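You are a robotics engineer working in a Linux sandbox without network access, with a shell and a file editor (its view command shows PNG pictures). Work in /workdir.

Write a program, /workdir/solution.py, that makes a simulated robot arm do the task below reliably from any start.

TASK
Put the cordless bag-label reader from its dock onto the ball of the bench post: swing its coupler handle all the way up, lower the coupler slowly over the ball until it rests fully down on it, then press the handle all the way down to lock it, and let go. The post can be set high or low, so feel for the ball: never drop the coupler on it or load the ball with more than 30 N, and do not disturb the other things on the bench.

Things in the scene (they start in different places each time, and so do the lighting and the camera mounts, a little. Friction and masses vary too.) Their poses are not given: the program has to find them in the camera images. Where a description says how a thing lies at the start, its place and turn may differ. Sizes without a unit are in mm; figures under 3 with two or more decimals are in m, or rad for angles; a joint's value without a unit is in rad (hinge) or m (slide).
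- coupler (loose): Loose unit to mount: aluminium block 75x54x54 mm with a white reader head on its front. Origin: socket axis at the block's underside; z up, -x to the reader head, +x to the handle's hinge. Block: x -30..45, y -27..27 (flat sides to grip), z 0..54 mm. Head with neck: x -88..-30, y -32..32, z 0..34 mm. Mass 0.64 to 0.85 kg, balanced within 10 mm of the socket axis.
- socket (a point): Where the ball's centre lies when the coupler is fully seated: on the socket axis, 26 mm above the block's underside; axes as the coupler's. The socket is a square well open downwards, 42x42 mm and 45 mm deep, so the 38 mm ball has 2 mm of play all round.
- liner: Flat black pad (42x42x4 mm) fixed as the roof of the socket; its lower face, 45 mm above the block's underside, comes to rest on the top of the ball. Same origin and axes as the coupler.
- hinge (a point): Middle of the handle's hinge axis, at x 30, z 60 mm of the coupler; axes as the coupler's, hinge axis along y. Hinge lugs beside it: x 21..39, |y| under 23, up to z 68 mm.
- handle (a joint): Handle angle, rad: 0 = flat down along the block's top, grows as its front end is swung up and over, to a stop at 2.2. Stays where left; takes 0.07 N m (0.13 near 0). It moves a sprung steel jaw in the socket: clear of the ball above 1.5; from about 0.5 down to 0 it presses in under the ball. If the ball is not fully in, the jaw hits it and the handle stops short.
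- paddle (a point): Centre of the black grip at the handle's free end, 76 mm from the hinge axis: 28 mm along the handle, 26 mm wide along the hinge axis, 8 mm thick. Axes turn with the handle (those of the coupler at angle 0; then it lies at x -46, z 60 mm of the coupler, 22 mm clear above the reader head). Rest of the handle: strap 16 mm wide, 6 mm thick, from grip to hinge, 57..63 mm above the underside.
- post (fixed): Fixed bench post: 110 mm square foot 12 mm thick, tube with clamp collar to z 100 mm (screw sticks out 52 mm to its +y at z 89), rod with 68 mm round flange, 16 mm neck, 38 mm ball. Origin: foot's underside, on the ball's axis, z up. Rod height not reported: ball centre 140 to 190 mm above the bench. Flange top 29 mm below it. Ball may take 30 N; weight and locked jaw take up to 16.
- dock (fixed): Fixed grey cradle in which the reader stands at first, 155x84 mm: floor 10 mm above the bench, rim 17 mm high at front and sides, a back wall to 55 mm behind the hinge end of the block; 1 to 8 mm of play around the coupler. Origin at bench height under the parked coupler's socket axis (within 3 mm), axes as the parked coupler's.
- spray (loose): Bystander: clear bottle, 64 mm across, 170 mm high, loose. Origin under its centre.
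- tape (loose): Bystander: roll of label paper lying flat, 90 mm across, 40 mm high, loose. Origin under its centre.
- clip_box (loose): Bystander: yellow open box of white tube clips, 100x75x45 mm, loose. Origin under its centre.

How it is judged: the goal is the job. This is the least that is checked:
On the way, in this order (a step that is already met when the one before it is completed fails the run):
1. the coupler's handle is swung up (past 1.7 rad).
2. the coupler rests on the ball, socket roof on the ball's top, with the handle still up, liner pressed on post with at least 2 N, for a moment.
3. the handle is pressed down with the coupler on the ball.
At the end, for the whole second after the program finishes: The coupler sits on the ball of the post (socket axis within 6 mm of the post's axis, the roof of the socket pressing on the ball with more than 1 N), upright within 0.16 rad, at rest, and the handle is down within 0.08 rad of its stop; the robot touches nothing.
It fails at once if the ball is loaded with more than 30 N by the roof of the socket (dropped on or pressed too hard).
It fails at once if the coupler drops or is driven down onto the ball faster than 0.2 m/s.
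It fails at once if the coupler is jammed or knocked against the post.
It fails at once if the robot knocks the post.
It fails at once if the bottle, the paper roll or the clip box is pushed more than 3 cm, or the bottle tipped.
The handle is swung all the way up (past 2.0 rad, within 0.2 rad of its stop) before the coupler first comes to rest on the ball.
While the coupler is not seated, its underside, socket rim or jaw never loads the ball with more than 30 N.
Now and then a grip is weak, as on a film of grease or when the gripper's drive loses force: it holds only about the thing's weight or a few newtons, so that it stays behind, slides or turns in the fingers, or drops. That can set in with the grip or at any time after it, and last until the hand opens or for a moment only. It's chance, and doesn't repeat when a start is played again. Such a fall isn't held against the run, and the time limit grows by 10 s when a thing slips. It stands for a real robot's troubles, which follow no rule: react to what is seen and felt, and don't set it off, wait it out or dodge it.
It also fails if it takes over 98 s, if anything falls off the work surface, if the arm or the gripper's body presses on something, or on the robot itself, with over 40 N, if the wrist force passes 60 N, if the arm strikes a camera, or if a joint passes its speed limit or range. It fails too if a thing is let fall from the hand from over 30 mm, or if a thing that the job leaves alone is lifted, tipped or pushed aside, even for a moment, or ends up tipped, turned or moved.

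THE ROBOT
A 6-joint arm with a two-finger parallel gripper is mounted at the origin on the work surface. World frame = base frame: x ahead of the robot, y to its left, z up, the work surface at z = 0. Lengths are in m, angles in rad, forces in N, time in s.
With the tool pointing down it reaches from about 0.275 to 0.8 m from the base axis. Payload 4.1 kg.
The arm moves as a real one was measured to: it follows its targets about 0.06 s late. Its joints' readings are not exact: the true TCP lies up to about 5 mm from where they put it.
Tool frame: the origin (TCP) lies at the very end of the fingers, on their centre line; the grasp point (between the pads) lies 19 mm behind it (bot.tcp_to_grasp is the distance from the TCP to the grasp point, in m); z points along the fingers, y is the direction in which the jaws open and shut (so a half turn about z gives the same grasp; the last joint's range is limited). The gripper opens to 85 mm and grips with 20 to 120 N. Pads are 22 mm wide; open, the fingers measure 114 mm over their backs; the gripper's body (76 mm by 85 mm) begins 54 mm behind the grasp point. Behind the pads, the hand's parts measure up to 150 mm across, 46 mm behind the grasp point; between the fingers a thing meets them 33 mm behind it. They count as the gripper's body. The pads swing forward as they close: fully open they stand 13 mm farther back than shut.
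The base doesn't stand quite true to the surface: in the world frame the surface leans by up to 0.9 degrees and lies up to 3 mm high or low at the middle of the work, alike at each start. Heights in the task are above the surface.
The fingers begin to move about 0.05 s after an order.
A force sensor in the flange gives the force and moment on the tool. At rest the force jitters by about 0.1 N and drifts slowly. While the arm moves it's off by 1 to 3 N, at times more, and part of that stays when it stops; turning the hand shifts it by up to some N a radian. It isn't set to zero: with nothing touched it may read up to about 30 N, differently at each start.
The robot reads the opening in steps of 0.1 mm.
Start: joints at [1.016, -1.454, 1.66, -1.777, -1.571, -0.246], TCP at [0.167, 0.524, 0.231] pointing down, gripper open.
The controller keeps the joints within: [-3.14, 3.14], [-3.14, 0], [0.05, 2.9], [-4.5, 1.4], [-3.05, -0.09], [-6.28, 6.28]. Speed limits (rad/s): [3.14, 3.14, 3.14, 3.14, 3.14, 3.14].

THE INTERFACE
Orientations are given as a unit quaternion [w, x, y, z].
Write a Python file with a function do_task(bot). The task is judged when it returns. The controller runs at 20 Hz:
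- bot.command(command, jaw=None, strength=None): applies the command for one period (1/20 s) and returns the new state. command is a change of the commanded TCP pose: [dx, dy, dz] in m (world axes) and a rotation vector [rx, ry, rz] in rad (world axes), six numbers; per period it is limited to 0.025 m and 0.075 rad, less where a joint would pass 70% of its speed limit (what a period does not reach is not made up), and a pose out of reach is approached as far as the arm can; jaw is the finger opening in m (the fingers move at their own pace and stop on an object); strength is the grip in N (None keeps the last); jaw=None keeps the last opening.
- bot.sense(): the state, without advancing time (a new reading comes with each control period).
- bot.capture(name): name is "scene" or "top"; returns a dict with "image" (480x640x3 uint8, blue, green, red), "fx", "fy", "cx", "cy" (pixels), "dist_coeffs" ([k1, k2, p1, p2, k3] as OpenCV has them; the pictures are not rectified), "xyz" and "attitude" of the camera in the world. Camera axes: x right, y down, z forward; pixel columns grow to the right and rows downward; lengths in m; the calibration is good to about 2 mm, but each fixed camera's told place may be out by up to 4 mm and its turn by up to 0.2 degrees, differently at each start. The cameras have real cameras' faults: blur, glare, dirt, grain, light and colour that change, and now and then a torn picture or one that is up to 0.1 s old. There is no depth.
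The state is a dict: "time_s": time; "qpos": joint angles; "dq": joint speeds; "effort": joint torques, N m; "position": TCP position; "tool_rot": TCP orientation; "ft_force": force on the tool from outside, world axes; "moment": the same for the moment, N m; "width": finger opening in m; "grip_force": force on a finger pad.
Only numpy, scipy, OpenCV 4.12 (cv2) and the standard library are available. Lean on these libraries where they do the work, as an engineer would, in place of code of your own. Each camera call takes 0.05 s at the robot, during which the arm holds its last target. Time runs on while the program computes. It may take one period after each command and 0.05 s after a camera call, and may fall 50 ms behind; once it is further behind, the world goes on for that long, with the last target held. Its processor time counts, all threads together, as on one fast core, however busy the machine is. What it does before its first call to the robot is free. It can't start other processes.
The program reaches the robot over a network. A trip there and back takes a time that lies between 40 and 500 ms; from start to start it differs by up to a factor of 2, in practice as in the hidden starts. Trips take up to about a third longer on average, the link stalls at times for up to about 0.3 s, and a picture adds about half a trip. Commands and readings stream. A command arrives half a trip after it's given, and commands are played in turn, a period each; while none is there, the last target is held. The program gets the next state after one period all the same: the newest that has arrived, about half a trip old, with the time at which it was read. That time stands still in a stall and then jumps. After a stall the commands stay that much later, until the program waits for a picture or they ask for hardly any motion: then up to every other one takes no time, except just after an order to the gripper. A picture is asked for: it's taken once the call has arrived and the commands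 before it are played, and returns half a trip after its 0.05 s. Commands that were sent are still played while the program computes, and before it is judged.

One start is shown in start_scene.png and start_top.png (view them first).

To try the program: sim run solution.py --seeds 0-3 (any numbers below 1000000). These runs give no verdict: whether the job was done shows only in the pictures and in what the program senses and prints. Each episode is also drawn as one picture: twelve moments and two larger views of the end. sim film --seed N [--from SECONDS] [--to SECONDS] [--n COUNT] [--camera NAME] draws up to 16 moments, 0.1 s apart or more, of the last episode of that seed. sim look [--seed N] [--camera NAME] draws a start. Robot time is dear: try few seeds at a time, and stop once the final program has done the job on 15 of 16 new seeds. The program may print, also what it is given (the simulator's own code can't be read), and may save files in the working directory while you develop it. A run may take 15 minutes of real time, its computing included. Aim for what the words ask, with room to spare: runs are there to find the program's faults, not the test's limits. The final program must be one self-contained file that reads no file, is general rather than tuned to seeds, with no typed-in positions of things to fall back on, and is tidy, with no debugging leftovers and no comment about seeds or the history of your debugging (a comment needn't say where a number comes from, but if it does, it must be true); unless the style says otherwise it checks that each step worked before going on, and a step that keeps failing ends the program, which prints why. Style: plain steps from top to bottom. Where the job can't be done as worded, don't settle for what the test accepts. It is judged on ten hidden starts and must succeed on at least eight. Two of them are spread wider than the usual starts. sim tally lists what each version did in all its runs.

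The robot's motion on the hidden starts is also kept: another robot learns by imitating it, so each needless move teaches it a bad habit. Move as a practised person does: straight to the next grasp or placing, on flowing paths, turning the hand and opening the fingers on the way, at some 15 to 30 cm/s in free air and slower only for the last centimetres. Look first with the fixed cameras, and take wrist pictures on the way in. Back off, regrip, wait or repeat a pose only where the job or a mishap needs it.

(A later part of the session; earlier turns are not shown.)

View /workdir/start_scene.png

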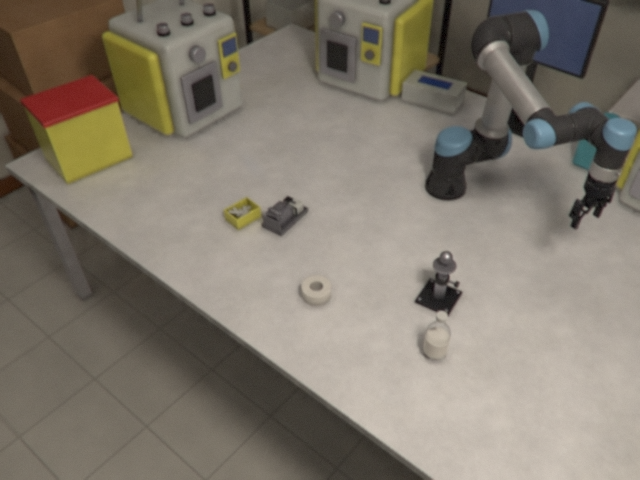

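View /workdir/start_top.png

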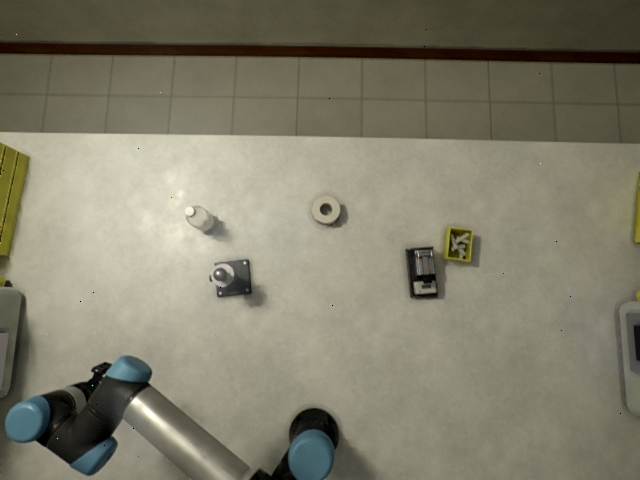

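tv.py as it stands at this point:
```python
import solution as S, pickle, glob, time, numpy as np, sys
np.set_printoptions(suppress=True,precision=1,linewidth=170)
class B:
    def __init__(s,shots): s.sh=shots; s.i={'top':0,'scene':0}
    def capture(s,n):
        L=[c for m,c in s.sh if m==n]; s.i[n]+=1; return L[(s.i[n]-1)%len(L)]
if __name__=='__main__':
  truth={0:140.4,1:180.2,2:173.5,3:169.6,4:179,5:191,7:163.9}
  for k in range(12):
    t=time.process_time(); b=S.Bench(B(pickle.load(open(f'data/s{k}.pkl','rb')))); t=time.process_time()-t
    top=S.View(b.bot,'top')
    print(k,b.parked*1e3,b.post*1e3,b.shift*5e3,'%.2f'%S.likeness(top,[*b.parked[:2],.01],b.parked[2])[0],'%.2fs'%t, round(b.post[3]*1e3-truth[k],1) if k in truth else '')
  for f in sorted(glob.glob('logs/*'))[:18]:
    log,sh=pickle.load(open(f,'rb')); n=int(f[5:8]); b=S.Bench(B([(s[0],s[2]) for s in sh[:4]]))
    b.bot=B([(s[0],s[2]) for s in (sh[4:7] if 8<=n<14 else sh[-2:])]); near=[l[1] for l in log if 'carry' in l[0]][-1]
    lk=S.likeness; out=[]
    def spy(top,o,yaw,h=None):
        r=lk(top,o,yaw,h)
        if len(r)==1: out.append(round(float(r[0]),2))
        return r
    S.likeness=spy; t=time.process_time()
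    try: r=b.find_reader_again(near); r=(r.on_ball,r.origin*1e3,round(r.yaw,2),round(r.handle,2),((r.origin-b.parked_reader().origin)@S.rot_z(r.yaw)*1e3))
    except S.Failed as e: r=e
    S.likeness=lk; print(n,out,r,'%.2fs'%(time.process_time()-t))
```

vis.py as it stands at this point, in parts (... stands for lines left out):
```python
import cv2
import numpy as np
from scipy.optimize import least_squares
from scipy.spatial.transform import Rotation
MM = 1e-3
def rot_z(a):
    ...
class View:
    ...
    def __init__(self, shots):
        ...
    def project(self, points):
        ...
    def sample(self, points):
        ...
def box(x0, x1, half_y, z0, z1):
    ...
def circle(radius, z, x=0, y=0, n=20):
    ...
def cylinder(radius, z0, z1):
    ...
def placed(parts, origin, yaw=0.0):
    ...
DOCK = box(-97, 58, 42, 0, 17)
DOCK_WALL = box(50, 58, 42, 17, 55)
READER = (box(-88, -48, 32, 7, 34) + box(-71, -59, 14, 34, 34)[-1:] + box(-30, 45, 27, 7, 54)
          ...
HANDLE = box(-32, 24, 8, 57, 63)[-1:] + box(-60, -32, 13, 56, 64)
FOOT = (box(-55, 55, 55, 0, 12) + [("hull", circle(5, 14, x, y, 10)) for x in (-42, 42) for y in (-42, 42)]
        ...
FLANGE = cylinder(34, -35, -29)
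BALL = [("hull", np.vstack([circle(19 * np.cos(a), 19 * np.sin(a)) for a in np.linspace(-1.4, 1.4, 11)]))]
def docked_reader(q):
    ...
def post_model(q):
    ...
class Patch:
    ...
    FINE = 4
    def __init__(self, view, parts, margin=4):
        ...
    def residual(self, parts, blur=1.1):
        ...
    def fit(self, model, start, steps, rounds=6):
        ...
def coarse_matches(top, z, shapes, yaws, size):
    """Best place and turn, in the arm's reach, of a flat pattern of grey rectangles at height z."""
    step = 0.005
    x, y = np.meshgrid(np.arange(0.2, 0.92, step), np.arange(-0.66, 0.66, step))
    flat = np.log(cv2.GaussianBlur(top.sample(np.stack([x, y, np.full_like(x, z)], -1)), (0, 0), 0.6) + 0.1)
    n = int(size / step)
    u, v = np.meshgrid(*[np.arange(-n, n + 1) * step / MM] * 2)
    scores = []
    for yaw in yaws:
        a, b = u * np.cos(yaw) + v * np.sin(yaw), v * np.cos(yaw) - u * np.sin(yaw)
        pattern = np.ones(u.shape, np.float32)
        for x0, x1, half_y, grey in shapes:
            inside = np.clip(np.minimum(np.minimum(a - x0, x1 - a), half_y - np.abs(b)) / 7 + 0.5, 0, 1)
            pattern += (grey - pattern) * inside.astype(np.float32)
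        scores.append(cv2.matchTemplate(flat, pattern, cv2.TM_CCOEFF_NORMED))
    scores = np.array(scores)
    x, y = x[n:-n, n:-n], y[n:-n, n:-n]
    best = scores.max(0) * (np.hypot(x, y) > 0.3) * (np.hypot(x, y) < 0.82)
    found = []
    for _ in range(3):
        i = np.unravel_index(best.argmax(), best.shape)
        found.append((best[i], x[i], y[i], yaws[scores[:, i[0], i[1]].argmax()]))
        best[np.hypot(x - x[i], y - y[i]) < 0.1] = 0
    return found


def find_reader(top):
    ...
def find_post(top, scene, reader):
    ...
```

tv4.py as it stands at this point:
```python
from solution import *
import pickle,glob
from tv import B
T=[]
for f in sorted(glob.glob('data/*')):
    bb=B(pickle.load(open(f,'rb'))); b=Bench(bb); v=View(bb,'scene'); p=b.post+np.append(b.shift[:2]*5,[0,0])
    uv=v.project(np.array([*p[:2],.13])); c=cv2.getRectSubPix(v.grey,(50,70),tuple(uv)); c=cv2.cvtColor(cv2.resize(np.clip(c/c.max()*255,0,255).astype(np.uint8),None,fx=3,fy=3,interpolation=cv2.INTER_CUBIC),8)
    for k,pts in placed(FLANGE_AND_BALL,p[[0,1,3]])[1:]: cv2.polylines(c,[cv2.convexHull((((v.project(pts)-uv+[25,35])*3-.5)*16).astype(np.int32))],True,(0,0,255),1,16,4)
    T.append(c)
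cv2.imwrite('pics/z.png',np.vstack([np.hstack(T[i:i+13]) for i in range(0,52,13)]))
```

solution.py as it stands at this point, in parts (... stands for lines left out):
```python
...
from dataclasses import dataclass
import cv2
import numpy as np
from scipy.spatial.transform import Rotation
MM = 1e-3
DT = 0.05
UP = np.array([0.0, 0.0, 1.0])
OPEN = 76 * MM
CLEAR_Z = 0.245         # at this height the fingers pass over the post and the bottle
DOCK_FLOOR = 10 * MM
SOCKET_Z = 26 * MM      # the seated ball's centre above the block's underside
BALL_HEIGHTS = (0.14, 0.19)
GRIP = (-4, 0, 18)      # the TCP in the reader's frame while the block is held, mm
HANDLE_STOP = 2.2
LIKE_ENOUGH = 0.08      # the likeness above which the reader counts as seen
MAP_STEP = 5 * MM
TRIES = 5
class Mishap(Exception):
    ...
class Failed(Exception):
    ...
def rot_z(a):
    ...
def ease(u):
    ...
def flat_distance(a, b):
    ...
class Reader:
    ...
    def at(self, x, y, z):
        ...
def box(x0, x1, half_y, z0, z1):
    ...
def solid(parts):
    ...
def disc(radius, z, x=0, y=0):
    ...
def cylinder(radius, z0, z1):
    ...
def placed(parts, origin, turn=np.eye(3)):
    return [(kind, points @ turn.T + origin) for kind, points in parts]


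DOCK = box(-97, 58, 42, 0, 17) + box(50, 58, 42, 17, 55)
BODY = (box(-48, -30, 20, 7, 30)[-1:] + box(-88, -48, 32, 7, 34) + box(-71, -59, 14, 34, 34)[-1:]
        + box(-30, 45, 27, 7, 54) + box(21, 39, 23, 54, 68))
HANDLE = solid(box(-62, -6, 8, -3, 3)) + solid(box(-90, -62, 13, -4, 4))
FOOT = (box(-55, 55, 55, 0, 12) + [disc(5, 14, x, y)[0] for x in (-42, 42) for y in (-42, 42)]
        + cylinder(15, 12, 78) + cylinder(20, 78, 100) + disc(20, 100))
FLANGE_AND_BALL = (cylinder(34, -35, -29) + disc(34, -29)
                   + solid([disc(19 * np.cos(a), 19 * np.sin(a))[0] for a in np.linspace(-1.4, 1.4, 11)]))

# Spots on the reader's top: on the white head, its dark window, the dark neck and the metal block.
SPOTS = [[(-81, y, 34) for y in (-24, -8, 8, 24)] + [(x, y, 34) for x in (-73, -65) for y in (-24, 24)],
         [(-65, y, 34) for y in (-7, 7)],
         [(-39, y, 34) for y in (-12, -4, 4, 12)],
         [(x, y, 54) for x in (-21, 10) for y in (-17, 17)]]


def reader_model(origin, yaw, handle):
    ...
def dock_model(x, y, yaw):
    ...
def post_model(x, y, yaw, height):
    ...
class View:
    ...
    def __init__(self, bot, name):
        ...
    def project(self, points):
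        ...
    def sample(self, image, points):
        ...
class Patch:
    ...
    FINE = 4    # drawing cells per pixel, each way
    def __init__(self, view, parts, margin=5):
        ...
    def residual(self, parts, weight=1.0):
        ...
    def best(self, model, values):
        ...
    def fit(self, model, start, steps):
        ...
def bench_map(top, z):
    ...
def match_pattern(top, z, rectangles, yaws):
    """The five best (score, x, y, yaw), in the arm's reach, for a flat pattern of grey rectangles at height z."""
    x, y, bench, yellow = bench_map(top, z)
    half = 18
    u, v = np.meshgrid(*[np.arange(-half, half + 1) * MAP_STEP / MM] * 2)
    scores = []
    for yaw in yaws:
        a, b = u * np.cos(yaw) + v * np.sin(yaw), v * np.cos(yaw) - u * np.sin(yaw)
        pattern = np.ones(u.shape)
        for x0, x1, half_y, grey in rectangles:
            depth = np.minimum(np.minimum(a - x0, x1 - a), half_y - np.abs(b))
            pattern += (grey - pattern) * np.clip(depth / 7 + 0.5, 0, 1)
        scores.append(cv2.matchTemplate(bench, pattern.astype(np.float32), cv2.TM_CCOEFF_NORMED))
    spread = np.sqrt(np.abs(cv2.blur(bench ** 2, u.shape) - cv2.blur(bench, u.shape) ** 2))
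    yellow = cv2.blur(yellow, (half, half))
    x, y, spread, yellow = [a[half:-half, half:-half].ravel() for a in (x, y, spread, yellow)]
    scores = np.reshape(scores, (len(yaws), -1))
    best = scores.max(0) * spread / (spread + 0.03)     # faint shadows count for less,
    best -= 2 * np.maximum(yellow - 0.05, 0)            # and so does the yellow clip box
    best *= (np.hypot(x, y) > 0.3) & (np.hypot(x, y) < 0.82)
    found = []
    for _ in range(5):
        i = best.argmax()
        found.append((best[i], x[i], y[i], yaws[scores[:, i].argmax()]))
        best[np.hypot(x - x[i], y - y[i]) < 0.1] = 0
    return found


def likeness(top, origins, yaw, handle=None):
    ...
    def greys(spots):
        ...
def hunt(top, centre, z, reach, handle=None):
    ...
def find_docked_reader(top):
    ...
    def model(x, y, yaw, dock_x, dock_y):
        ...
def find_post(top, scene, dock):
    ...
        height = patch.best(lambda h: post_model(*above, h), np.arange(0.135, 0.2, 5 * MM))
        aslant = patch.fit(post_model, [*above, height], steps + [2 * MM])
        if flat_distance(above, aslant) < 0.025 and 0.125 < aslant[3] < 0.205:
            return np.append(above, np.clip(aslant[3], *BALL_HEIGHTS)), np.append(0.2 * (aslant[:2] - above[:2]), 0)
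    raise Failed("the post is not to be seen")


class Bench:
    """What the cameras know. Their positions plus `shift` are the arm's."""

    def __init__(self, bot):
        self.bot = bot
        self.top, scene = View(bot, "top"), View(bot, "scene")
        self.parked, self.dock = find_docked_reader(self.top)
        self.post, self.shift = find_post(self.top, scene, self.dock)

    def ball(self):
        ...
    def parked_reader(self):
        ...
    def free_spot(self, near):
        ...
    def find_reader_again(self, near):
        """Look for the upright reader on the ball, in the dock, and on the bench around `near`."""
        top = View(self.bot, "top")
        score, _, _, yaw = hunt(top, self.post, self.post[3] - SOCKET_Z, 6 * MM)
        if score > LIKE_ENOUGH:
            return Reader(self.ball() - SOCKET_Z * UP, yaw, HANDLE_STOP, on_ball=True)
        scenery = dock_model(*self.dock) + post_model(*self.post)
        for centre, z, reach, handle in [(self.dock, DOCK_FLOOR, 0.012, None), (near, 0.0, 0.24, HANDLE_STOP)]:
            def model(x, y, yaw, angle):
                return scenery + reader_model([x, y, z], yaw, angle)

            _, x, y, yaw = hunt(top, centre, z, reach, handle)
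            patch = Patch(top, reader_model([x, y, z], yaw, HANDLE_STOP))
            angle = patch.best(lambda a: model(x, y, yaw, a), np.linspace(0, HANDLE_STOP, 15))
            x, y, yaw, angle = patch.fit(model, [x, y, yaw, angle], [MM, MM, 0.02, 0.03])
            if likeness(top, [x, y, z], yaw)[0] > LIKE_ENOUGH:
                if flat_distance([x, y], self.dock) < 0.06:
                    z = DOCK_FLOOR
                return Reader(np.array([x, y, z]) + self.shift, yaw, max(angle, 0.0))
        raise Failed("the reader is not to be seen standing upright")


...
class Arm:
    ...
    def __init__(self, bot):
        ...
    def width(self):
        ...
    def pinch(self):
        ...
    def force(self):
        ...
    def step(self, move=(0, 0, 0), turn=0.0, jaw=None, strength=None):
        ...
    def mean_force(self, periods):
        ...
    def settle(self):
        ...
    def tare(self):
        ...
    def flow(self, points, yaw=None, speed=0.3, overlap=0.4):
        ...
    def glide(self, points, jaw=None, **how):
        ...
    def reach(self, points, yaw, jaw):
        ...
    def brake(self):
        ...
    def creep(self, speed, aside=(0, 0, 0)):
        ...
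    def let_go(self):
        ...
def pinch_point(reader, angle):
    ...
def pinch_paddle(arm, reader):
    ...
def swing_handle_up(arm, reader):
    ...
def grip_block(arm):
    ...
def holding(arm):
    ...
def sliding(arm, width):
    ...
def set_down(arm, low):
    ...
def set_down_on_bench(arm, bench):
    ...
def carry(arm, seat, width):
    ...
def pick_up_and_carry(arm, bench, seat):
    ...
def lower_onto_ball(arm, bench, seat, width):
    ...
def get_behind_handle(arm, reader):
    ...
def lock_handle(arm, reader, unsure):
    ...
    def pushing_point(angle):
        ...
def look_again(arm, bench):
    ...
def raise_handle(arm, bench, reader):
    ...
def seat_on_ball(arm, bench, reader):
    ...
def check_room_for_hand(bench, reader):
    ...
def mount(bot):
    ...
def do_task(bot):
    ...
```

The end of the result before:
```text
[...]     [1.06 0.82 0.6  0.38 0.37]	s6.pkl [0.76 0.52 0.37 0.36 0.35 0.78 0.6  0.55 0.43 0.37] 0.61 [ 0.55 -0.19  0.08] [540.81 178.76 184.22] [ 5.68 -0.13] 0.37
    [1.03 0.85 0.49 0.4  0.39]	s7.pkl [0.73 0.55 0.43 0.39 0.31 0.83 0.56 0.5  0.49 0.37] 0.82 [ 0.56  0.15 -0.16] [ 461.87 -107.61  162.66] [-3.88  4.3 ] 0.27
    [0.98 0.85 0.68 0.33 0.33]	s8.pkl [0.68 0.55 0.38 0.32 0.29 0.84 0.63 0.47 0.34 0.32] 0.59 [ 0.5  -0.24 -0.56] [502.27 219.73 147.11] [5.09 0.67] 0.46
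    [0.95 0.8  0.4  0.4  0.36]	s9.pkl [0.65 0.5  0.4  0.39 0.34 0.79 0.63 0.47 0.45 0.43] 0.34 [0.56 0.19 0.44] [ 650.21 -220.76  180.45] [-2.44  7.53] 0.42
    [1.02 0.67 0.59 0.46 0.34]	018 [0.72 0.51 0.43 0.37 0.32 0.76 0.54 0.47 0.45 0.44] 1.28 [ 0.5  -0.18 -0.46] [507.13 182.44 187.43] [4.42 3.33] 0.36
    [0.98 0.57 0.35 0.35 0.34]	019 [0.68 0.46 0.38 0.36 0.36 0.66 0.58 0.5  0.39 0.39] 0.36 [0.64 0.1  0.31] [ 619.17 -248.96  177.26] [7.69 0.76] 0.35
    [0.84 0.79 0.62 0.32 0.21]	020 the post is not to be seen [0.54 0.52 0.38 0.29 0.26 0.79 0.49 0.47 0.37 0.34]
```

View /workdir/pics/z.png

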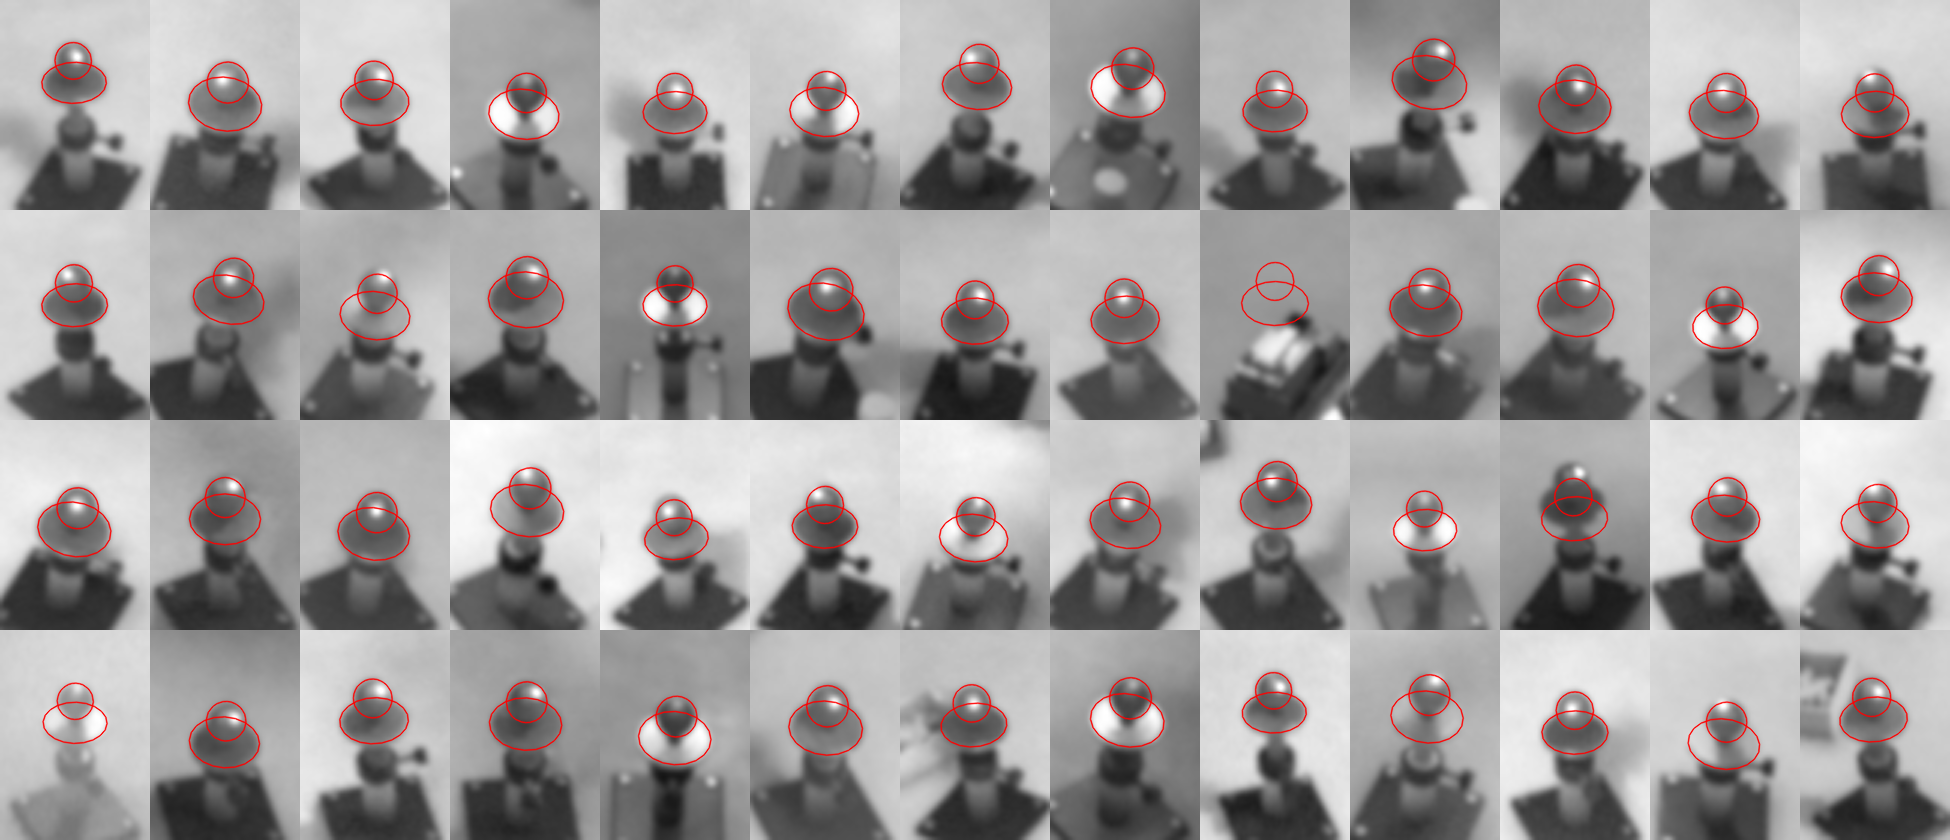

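```bash
cd /workdir; python3 - <<'E'
s=open('solution.py').read()
def rep(a,b):
    global s
    assert s.count(a)>=1,a
    s=s.replace(a,b)
rep('"""The five best (score','"""The three best (score')
rep("    for _ in range(5):\n        i = best","    for _ in range(3):\n        i = best")
a=s.index('def hunt'); 
s=s[:a]+'''def hunt(top, centre, z, reach, yaws=ALL_YAWS, handle=None):
    """The (score, x, y, yaw) at which an upright reader at height z looks likeliest, around `centre`."""
    span = np.arange(-reach, reach + MM, 6 * MM)
    origins = np.stack(np.meshgrid(centre[0] + span, centre[1] + span, z), -1).reshape(-1, 3)
    scores = np.array([likeness(top, origins, yaw, handle) for yaw in yaws])
    i, j = np.unravel_index(scores.argmax(), scores.shape)
    return scores[i, j], *origins[j, :2], yaws[i]


def spot_dock_and_post(top):
    """The rough (x, y, yaw) of the middle of the dock and of the post: the best pair that stands apart."""
    docks = match_pattern(top, 0.045, DOCK_PATTERN, ALL_YAWS)
    posts = match_pattern(top, 0.012, POST_PATTERN, ALL_YAWS[:12])
    pairs = [(d[0] + p[0], d[1:], p[1:]) for d in docks for p in posts if flat_distance(d[1:], p[1:]) > 0.11]
    score, dock, post = max(pairs)
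    if score < 1.1:
        raise Failed("the docked reader and the post are not to be seen")
    return dock, post


def fit_docked_reader(top, rough):
    """The reader's (x, y, yaw) and the dock's."""
    def model(x, y, yaw, dock_x, dock_y):
        return dock_model(dock_x, dock_y, yaw) + reader_model([x, y, DOCK_FLOOR], yaw, 0)

    either_way = [(rough[0] + 20 * MM * np.cos(a), rough[1] + 20 * MM * np.sin(a), a) for a in rough[2] + [0, np.pi]]
    x, y, yaw = max(either_way, key=lambda pose: hunt(top, pose, DOCK_FLOOR, 6 * MM, [pose[2]])[0])
    start = [x, y, yaw, x, y]
    q = Patch(top, model(*start), 4).fit(model, start, [1.5 * MM, 1.5 * MM, 0.035, 1.5 * MM, 1.5 * MM])
    return q[:3], q[[3, 4, 2]]


def fit_post(top, scene, rough, scenery):
    """The post's (x, y, yaw, ball height), and how far off the scene camera sees it from the top camera."""
    steps = [1.5 * MM, 1.5 * MM, 0.03]
    start = [*rough, np.mean(BALL_HEIGHTS)]
    above = Patch(top, post_model(*start)).fit(post_model, start, steps + [8 * MM])[:3]

    def model(x, y, yaw, height):
        return placed(scenery, [x - above[0], y - above[1], 0]) + post_model(x, y, yaw, height)

    foot = Patch(scene, placed(box(-55, 55, 55, 0, 12), [*above[:2], 0], rot_z(above[2])))
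    aslant = foot.fit(lambda x, y: model(x, y, above[2], 0.165), above[:2], [2 * MM, 2 * MM])
    patch = Patch(scene, [post_model(*aslant, above[2], h)[i] for h in BALL_HEIGHTS for i in (-3, -1)], 3)
    heights = np.arange(BALL_HEIGHTS[0] - 4 * MM, BALL_HEIGHTS[1] + 5 * MM, 2 * MM)
    height = patch.best(lambda h: model(*aslant, above[2], h), heights)
    if flat_distance(above, aslant) > 0.03:
        raise Failed("the cameras disagree about the post")
    return np.append(above, np.clip(height, *BALL_HEIGHTS)), np.append(aslant - above[:2], 0)


'''+s[s.index('class Bench'):]
rep("""        self.parked, self.dock = find_docked_reader(self.top)
        self.post, self.shift = find_post(self.top, scene, self.dock)
""","""        dock, post = spot_dock_and_post(self.top)
        self.parked, self.dock = fit_docked_reader(self.top, dock)
        scenery = dock_model(*self.dock) + reader_model([*self.parked[:2], DOCK_FLOOR], self.parked[2], 0)
        self.post, disagreement = fit_post(self.top, scene, post, scenery)
        self.shift = 0.2 * disagreement     # the top camera is the more exact
""")
rep("hunt(top, centre, z, reach, handle)","hunt(top, centre, z, reach, handle=handle)")
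rep("TRIES = 5\n","ALL_YAWS = np.arange(-np.pi, np.pi, np.pi / 24)\nTRIES = 5\n")
rep("# Spots on the reader's top","""# Rough looks from above, as rectangles (x0, x1, half width, grey) about the middle of the dock and of the foot.
DOCK_PATTERN = [(-77, 78, 42, 0), (-68, -28, 32, 1), (-10, 65, 27, 0.8), (-51, -12, 13, 0.1)]
POST_PATTERN = [(-55, 55, 55, 0), (-25, 25, 25, 0.35)]

# Spots on the reader's top""")
rep("for a in rough[2] + [0, np.pi]]","for a in\n                  (rough[2], rough[2] + np.pi)]")
open('solution.py','w').write(s)
E
cat > tv5.py <<'E'
from solution import *
import solution as S,pickle,glob,time
from tv import B
np.set_printoptions(precision=1,suppress=True,linewidth=200)
sets=[(f[5:],pickle.load(open(f,'rb'))) for f in sorted(glob.glob('data/*'))]+[(f[5:8],[(s[0],s[2]) for s in pickle.load(open(f,'rb'))[1][:6]]) for f in sorted(glob.glob('logs/*'))[18:21]]
truth={'s0.pkl':140.4,'s1.pkl':180.2,'s2.pkl':173.5,'s3.pkl':169.6,'s4.pkl':179,'s5.pkl':191,'s7.pkl':163.9}
for n,sh in sets:
    t=time.process_time(); b=Bench(B(sh)); t=time.process_time()-t
    m=lambda x,y,yaw,dx,dy: dock_model(dx,dy,yaw)+reader_model([x,y,.01],yaw,0)
    q0=np.array([*b.parked,*b.dock[:2]]); pa=Patch(b.top,m(*q0),4); out=[]
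    for sg in (1,-1):
        q=q0+sg*np.array([.003,.003,.07,.003,.003])
        for k in range(3): q=pa.fit(m,q,[.0015,.0015,.035,.0015,.0015])
        out.append((q-q0)[:3]*1e3)
    print(n,b.parked*1e3,*out,b.post[[0,1,3]]*1e3,b.shift[:2]*5e3,'%.2f'%t,truth.get(n,''))
E
OMP_NUM_THREADS=1 OPENBLAS_NUM_THREADS=1 python3 tv5.py; python3 tv4.py
```

View /workdir/pics/z.png

```text
g01658.pkl [501.3 189.7 390.5] [-0.   0.   1.4] [ 0.1 -0.3 -7.1] [ 491.7 -193.5  190. ] [1.6 4.7] 0.71 
g03228.pkl [ 486.4 -264.2  168.9] [0.1 0.1 1.7] [0.1 0.1 1.3] [573.5 239.5 164. ] [-6.7 -1.6] 0.64 
g07190.pkl [548.8 276.4 477.9] [  0.2  -0.5 -13.5] [  0.3  -0.7 -16.7] [ 639.4 -142.5  164. ] [ 2.2 -0.6] 0.63 
g09416.pkl [ 560.5 -252.3  230.9] [ 0.5 -0.2 -2.1] [ 0.3 -0.3 -2.1] [473.6 225.8 146. ] [8.8 3.7] 0.48 
g15102.pkl [ 531.    47.1 -156.9] [ 0.1 -0.5 -7.4] [ 0.  -0.6 -8.2] [ 448.4 -111.4  150. ] [1.1 8.4] 0.45 
g20934.pkl [ 609.2 -215.6 -186.3] [ 0.7 -0.2  0.6] [-0.1 -0.2 -0.5] [543.2 125.  148. ] [-3.5 -0.9] 0.51 
g23963.pkl [ 532.5 -309.7 -126.2] [-0.   0.1  8.3] [-0.1 -0.   1.3] [473.8  83.6 188. ] [ 0.3 -1.3] 0.43 
g24752.pkl [ 514.1 -193.6 -383.7] [0.  0.1 1.5] [-0.1 -0.5 -2.5] [486.6 305.5 176. ] [-2.  -5.9] 0.44 
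g25041.pkl [469.5 249.6  16.4] [-0.2  4.  27.6] [  0.2   0.3 -20.9] [ 519.2 -194.2  152. ] [-4.8 -3.2] 0.51 
g27426.pkl [ 669.2 -122.   387.2] [0.2 0.  5.9] [  0.1  -0.6 -11.8] [515.9 320.6 190. ] [6.  1.1] 0.49 
g39807.pkl [ 542.5 -250.4 -450.3] [ 0.1  0.2 -0.8] [-0.7 -1.6 -7.4] [642.  134.2 158. ] [-2.1  2.7] 0.50 
g41893.pkl [ 607.2 -261.5  288.8] [0.1 0.1 0.9] [-0.2 -0.   0.4] [498.6 130.1 148. ] [-5.5  2.3] 0.52 
g42087.pkl [510.  336.2 559.8] [ 0.  -0.4 16.6] [-0.2  0.4 -1.8] [566.7 -60.9 146. ] [-5.9  9. ] 0.70 
g42897.pkl [515.4  80.  296.8] [-0.   0.1  3.5] [-0.  0.  3.] [ 481.4 -170.   172. ] [11.3  7.5] 0.57 
g45423.pkl [ 559.9 -168.  -259.4] [0.1 0.5 9.2] [-0.   0.2 -1.7] [395.5 272.7 184. ] [ 3.5 -6.9] 0.54 
g45581.pkl [ 597.5 -140.7 -195.3] [0.2 0.  0.3] [-0.1  0.  -0.7] [481. 172. 154.] [ 0.2 -6.8] 0.48 
g47702.pkl [ 582.8 -108.3  578.4] [ 0.4  0.3 25.8] [0.2 0.2 1.5] [653.5 183.2 182. ] [ 4.1 -3.6] 0.55 
g52302.pkl [ 507.6  124.3 -398.4] [0.2 0.7 4. ] [ 0.3  0.7 -4.4] [ 469.8 -164.8  174. ] [ 4.9 -4.7] 0.42 
g54463.pkl [ 593.1 -260.2   54.4] [0.3 0.2 0.9] [0.2 0.  0.5] [540.4 339.7 166. ] [ 3.1 10.7] 0.72 
g58880.pkl [ 570.   255.7 -364.1] [ 0.6  1.4 20.7] [ 0.5  1.3 10.9] [ 555.  -101.8  152. ] [3.2 2.3] 0.81 
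g58976.pkl [ 657.3  199.8 -360.3] [ 1.   1.7 28.9] [ 0.6  1.5 14.8] [599.8 -63.7 154. ] [-2.8 -2.1] 0.64 
g59510.pkl [469.9 -80.1 169.6] [-0.  -0.   4.6] [ 0.1 -0.5 -1.8] [560.2  80.9 152. ] [0.5 3.1] 0.48 
g61157.pkl [ 464.1 -189.3 -272.7] [ 0.5  1.1 -2.2] [ 0.5  1.  -4.7] [464.1 263.5 168. ] [-4.2 -4.3] 0.48 
g63920.pkl [628.9 -99.2 205.1] [-0.2  0.7 -2.6] [-0.4  1.3 -6.7] [661.6 225.4 170. ] [4.8 3.8] 0.50 
g65986.pkl [530.7 197.6 293.7] [-0.   0.3  8.4] [-0.1  0.4 -7.8] [ 605.6 -177.6  144. ] [2.4 0.3] 0.49 
g68558.pkl [ 605.9 -185.6  347.4] [ 0.3 -0.6 -1.5] [ 0.2 -0.7 -5.9] [503.6 174.9 184. ] [2.1 5.9] 0.71 
g69570.pkl [ 513.2 -157.6  173.6] [ 0.2 -0.1  5.5] [0.1 0.1 1.1] [562.3 267.8 152. ] [-2.4 -8.4] 0.54 
g73574.pkl [ 625.  -284.6   98.4] [ 0.1 -0.  -0.5] [-0.  -0.1 -1.7] [618.9  71.4 172. ] [0.7 6.7] 0.56 
g76234.pkl [ 543.8 -218.6 -628.7] [0.2 0.2 8.7] [0.1 0.3 7. ] [534.6 181.3 150. ] [11.2  7.7] 0.74 
g79338.pkl [628.6 -98.  -26.1] [-0.1 -0.2 -2.8] [ 0.  -0.4 -5.4] [530.2 250.2 178. ] [7.7 0.3] 0.51 
g80391.pkl [ 510.8  193.3 -313.4] [0.1 0.1 1.4] [-0.2 -0.5 -5.9] [ 557.3 -255.   146. ] [ 2.6 -6.6] 0.57 
g82968.pkl [ 671.    82.5 -357.9] [ 0.6  1.9 25.5] [ 0.  -0.2  1.7] [498.9 -92.4 158. ] [-2.1  6.8] 0.50 
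g86140.pkl [ 469.9 -246.3  113.1] [ 0.1 -0.2 -0.5] [ 0.1 -0.2 -1.1] [460.7 140.1 140. ] [1.5 4.3] 0.41 
g86859.pkl [ 588.8 -203.1 -158.8] [0.3 0.4 2.1] [ 0.2  0.2 -1.4] [446.4 231.7 164. ] [ 1.9 12.9] 0.51 
g88067.pkl [ 555.4 -190.6 -625.8] [0.2 0.3 6.7] [0.2 0.4 7.3] [639.5  78.2 190. ] [-5.1  2.1] 0.52 
g89645.pkl [478.4 210.3 -15. ] [-0.1  0.4  4. ] [-0.1  0.6  0.4] [ 504.9 -218.   150. ] [-1.1 10.2] 0.40 
g89849.pkl [ 558.2  121.3 -122.3] [0.2 0.2 1.2] [-0.1  0.1  0.3] [ 577.7 -180.5  190. ] [  2.5 -10.3] 0.47 
g94272.pkl [579.7 -60.7 659.5] [ 0.4 -0.4  2.3] [ 0.6 -0.7 -5.9] [470.7  95.  170. ] [-2.  -0.3] 0.44 
g96385.pkl [ 507.5 -335.     3.7] [-0.   0.2  7.7] [-0.  -0.1  4.4] [425.  123.7 158. ] [0.  4.6] 0.50 
g97938.pkl [536.6 191.3 139.4] [0.3 0.2 0.7] [-0.   0.1 -0.4] [ 424.6 -144.9  174. ] [1.4 8.3] 0.44 
s0.pkl [ 560.  -230.6  252.6] [ 0.  -0.  -0.1] [-0.  -0.2 -4.5] [572.7 120.2 148. ] [-8.3  0.8] 0.48 140.4
s1.pkl [ 548.   141.7 -154. ] [-0.2  0.6  3.2] [-0.3  0.2 -2. ] [ 600.7 -156.6  182. ] [10.4 -0.9] 0.51 180.2
s10.pkl [ 472.7 -273.4  451.1] [-0.3  0.9 20.3] [-0.2  0.7  3.4] [619.7 100.4 174. ] [4.8 4.1] 0.46 
s11.pkl [ 505.1 -208.7 -800. ] [ 0.1 -0.1 -1.3] [0.1 0.1 0.9] [603.9 168.4 152. ] [ 1.3 -3.2] 0.42 
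s2.pkl [ 499.6  -64.2 -153. ] [-0.1  0.3 -3.4] [-0.   0.3 -4.6] [612.7 198.  174. ] [1.1 9.3] 0.48 173.5
s3.pkl [ 476.9   59.2 -394.4] [ 0.6  1.2 14.3] [-0.  -0.1 -3.1] [ 622.3 -264.4  174. ] [4.9 4.1] 0.47 169.6
s4.pkl [595.1 -84.5 -77.4] [0.8 0.1 1.2] [-0.1  0.1  0.3] [537.  287.4 178. ] [-2.1  1.7] 0.44 179
s5.pkl [ 627.1   89.1 -674.3] [-0.   0.2 -0. ] [-0.4 -0.1 -6.9] [ 498.5 -267.5  190. ] [ 2.8 -3. ] 0.47 191
s6.pkl [ 551.8 -189.9   82.9] [-0.2 -0.1 -1.3] [-0.3 -0.2 -1.9] [540.8 178.8 174. ] [5.4 0. ] 0.52 
s7.pkl [ 560.9  147.1 -164.8] [ 0.2 -0.  -0. ] [-0.1 -0.3 -3.6] [ 461.9 -107.6  164. ] [-3.2  4.7] 0.43 163.9
s8.pkl [ 497.5 -244.  -548.6] [ -0.1  -0.3 -15.8] [ -1.3  -2.4 -37.3] [502.2 219.7 144. ] [4.5 0. ] 0.50 
s9.pkl [561.  191.5 425.4] [-0.5  1.7 19.8] [-0.4  1.2 16.3] [ 650.2 -220.7  184. ] [-2.4  8. ] 0.55 
018 [ 503.3 -177.6 -459.9] [0.2 0.4 4.3] [0.  0.1 0.2] [506.9 182.3 188. ] [3.6 2.4] 0.56 
019 [640.8  99.2 302.8] [ 0.1 -0.5 18.5] [ 0.  -0.3 11.8] [ 619.2 -249.   180. ] [7.7 3. ] 0.49 
020 [ 602.6  271.  -416.6] [ 0.9  2.3 19.7] [0.7 2.  7.3] [ 531.4 -252.3  166. ] [-1.6  0.7] 0.47
```

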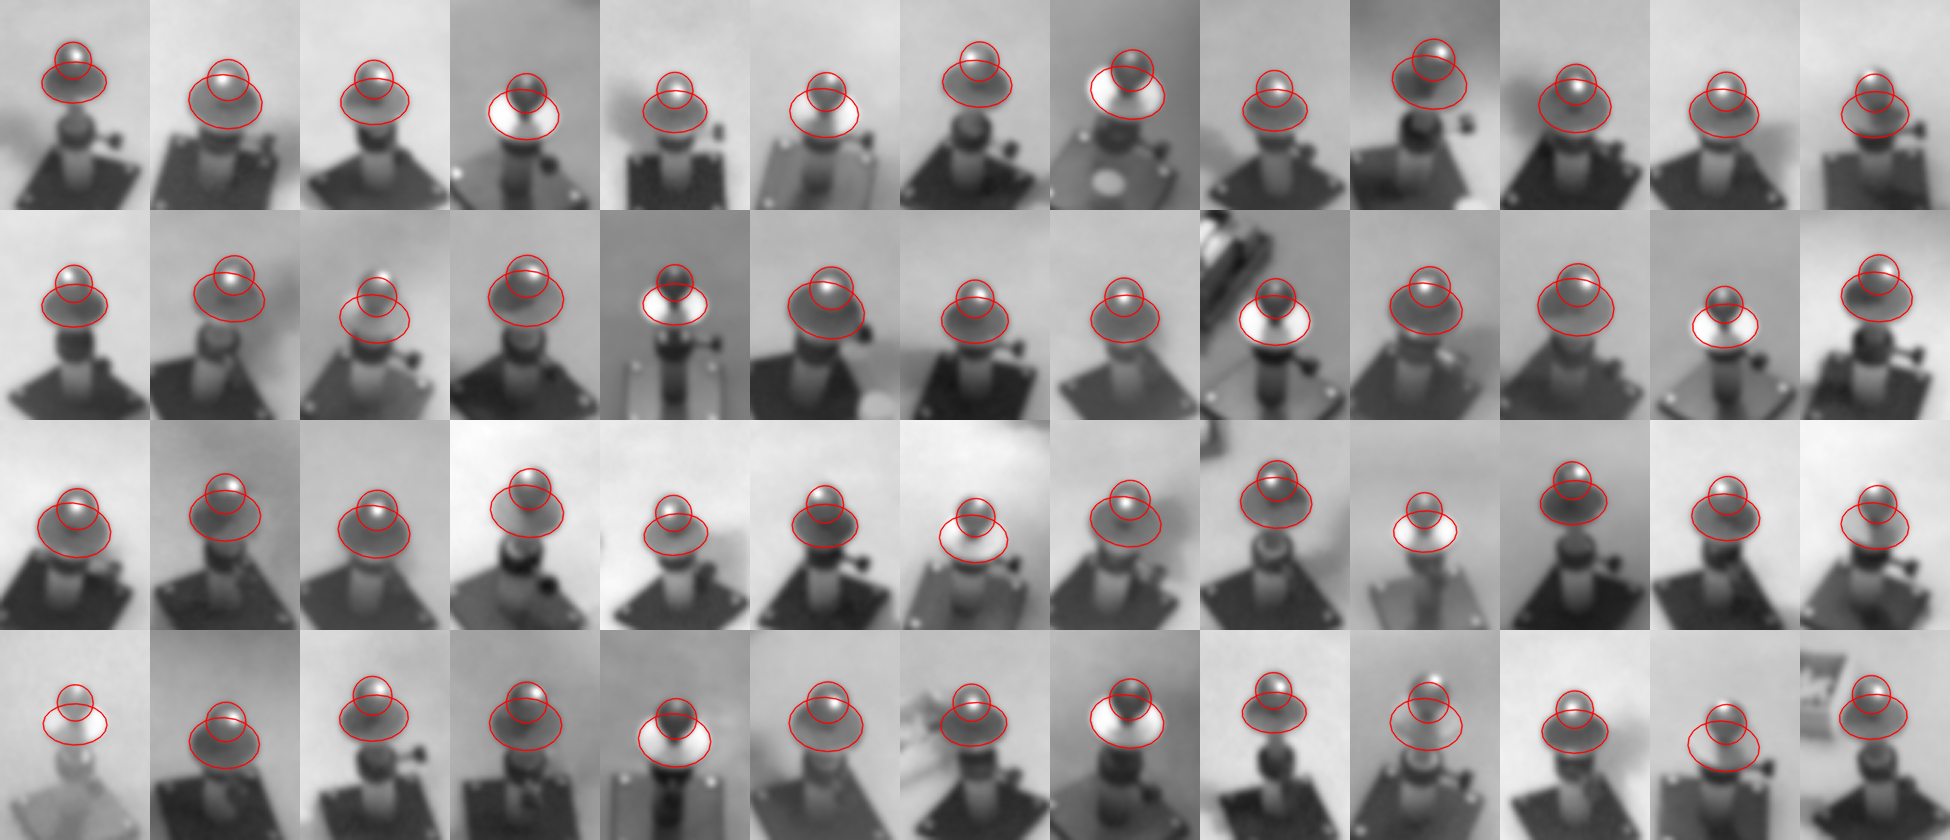

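```bash
cd /workdir; python3 - <<'E'
s=open('solution.py').read()
def rep(a,b):
    global s
    assert s.count(a)>=1,a
    s=s.replace(a,b)
rep("""FLANGE_AND_BALL = (cylinder(34, -35, -29) + disc(34, -29)
                   + solid([disc(19 * np.cos(a), 19 * np.sin(a))[0] for a in np.linspace(-1.4, 1.4, 11)]))
""","""BALL = solid([disc(19 * np.cos(a), 19 * np.sin(a))[0] for a in np.linspace(-1.4, 1.4, 11)])
GLINTS = [disc(6, 16, x, y)[0] for x, y in ((10, -2), (5, 3), (1, 9))]     # where the lamps may show on the ball
FLANGE_AND_BALL = cylinder(34, -35, -29) + disc(34, -29) + BALL + GLINTS
""")
rep("""    patch = Patch(scene, [post_model(*aslant, above[2], h)[i] for h in BALL_HEIGHTS for i in (-3, -1)], 3)
""","""    patch = Patch(scene, [part for h in BALL_HEIGHTS for part in placed(FLANGE_AND_BALL, [*aslant, h])], 3)
""")
open('solution.py','w').write(s)
E
sed -i 's/p\[\[0,1,3\]\])\[1:\]/p[[0,1,3]])[1:3]/' tv4.py; sed -i 's/for sg in (1,-1)/for sg in ()/' tv5.py; OMP_NUM_THREADS=1 OPENBLAS_NUM_THREADS=1 python3 tv5.py | tail -15; python3 tv4.py; python3 tv.py | tail -18 | cut -c1-110
```

View /workdir/pics/z.png

```text
s0.pkl [ 560.  -230.6  252.6] [572.9 120.3 144. ] [-8.4  0.6] 0.51 140.4
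s1.pkl [ 548.   141.7 -154. ] [ 600.8 -156.5  180. ] [10.3 -1.1] 0.53 180.2
s10.pkl [ 472.7 -273.4  451.1] [619.8 100.4 178. ] [5.  4.3] 0.51 
s11.pkl [ 505.1 -208.7 -800. ] [603.9 168.3 154. ] [ 1.3 -3.1] 0.42 
s2.pkl [ 499.6  -64.2 -153. ] [612.2 197.3 166. ] [1.3 9.8] 0.49 173.5
s3.pkl [ 476.9   59.2 -394.4] [ 622.3 -264.6  172. ] [4.9 4.2] 0.47 169.6
s4.pkl [595.1 -84.5 -77.4] [537.  287.2 180. ] [-2.1  1.9] 0.42 179
s5.pkl [ 627.1   89.1 -674.3] [ 498.2 -267.4  188. ] [ 3. -3.] 0.46 191
s6.pkl [ 551.8 -189.9   82.9] [540.7 179.  190. ] [ 5.4 -0.1] 0.45 
s7.pkl [ 560.9  147.1 -164.8] [ 462.  -107.3  162. ] [-3.3  4.4] 0.45 163.9
s8.pkl [ 497.5 -244.  -548.6] [502.1 219.7 146. ] [4.6 0. ] 0.46 
s9.pkl [561.  191.5 425.4] [ 649.8 -220.8  180. ] [-2.   8.1] 0.49 
018 [ 503.3 -177.6 -459.9] [506.8 182.7 186. ] [3.7 2.2] 0.56 
019 [640.8  99.2 302.8] [ 618.8 -249.6  176. ] [8.2 3.6] 0.49 
020 [ 602.6  271.  -416.6] [ 531.2 -252.6  160. ] [-1.4  0.9] 0.45 
0 [] (True, array([536.4, 287.7, 154. ]), np.float64(-0.0), 2.2, array([-58.1, 372. , 144. ])) 0.03s
1 [] (True, array([ 498.8, -268.1,  162. ]), np.float64(-0.79), 2.2, array([ 161. , -343.2,  152. ])) 0.03s
2 [] (True, array([ 603. , -156.7,  154. ]), np.float64(-0.26), 2.2, array([ 128.3, -274.5,  144. ])) 0.03s
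3 [] (True, array([ 623.4, -263.7,  146. ]), np.float64(-0.52), 2.2, array([ 287.9, -207.7,  136. ])) 0.03s
4 [] (True, array([612.5, 199.2, 140. ]), np.float64(-0.26), 2.2, array([ 41.1, 281.8, 130. ])) 0.03s
5 [] (True, array([571.2, 120.4, 118. ]), np.float64(0.13), 2.2, array([ 58.5, 346.2, 108. ])) 0.03s
6 [] (True, array([ 461.3, -106.4,  136. ]), np.float64(-1.05), 2.2, array([ 170.9, -212.9,  126. ])) 0.03s
7 [] (True, array([541.8, 178.9, 164. ]), np.float64(-0.0), 2.2, array([-11.1, 368.8, 154. ])) 0.03s
8 [0.33] (False, array([560.8, 192.5,  10. ]), np.float64(0.43), np.float64(2.13), array([-0.1, -0.6,  0. ])) 
9 [0.15] (False, array([ 505.2, -208. ,   10. ]), np.float64(-0.79), np.float64(2.14), array([-0.9,  0.6,  0. 
10 [0.54] (False, array([ 471.4, -275.9,   10. ]), np.float64(0.46), np.float64(2.14), array([-3.5, -1.9,  0. 
11 [] (True, array([503. , 219.7, 120. ]), np.float64(2.49), 2.2, array([ 278.6, -370.9,  110. ])) 0.03s
12 [0.42] (False, array([553.5, 141.1,  10. ]), np.float64(-0.15), np.float64(2.16), array([ 3.5, -0. ,  0. ])
13 [] (True, array([571.2, 120.4, 118. ]), np.float64(0.26), 2.2, array([103.2, 335.6, 108. ])) 0.03s
14 [0.04, 0.43] (False, array([514.1,  63.1,   0. ]), np.float64(-0.1), np.float64(2.1), array([-28.3, -81.6, 
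15 [] (True, array([ 623.4, -263.7,  146. ]), np.float64(0.26), 2.2, array([  56.7, -350.5,  136. ])) 0.03s
16 [] (True, array([571.2, 120.4, 118. ]), np.float64(0.26), 2.2, array([103.2, 335.6, 108. ])) 0.03s
17 [-0.07, 0.5] (False, array([687.6,  94.8,   0. ]), np.float64(2.56), 0.0, array([ -71.6, -234. ,  -10. ]))
```

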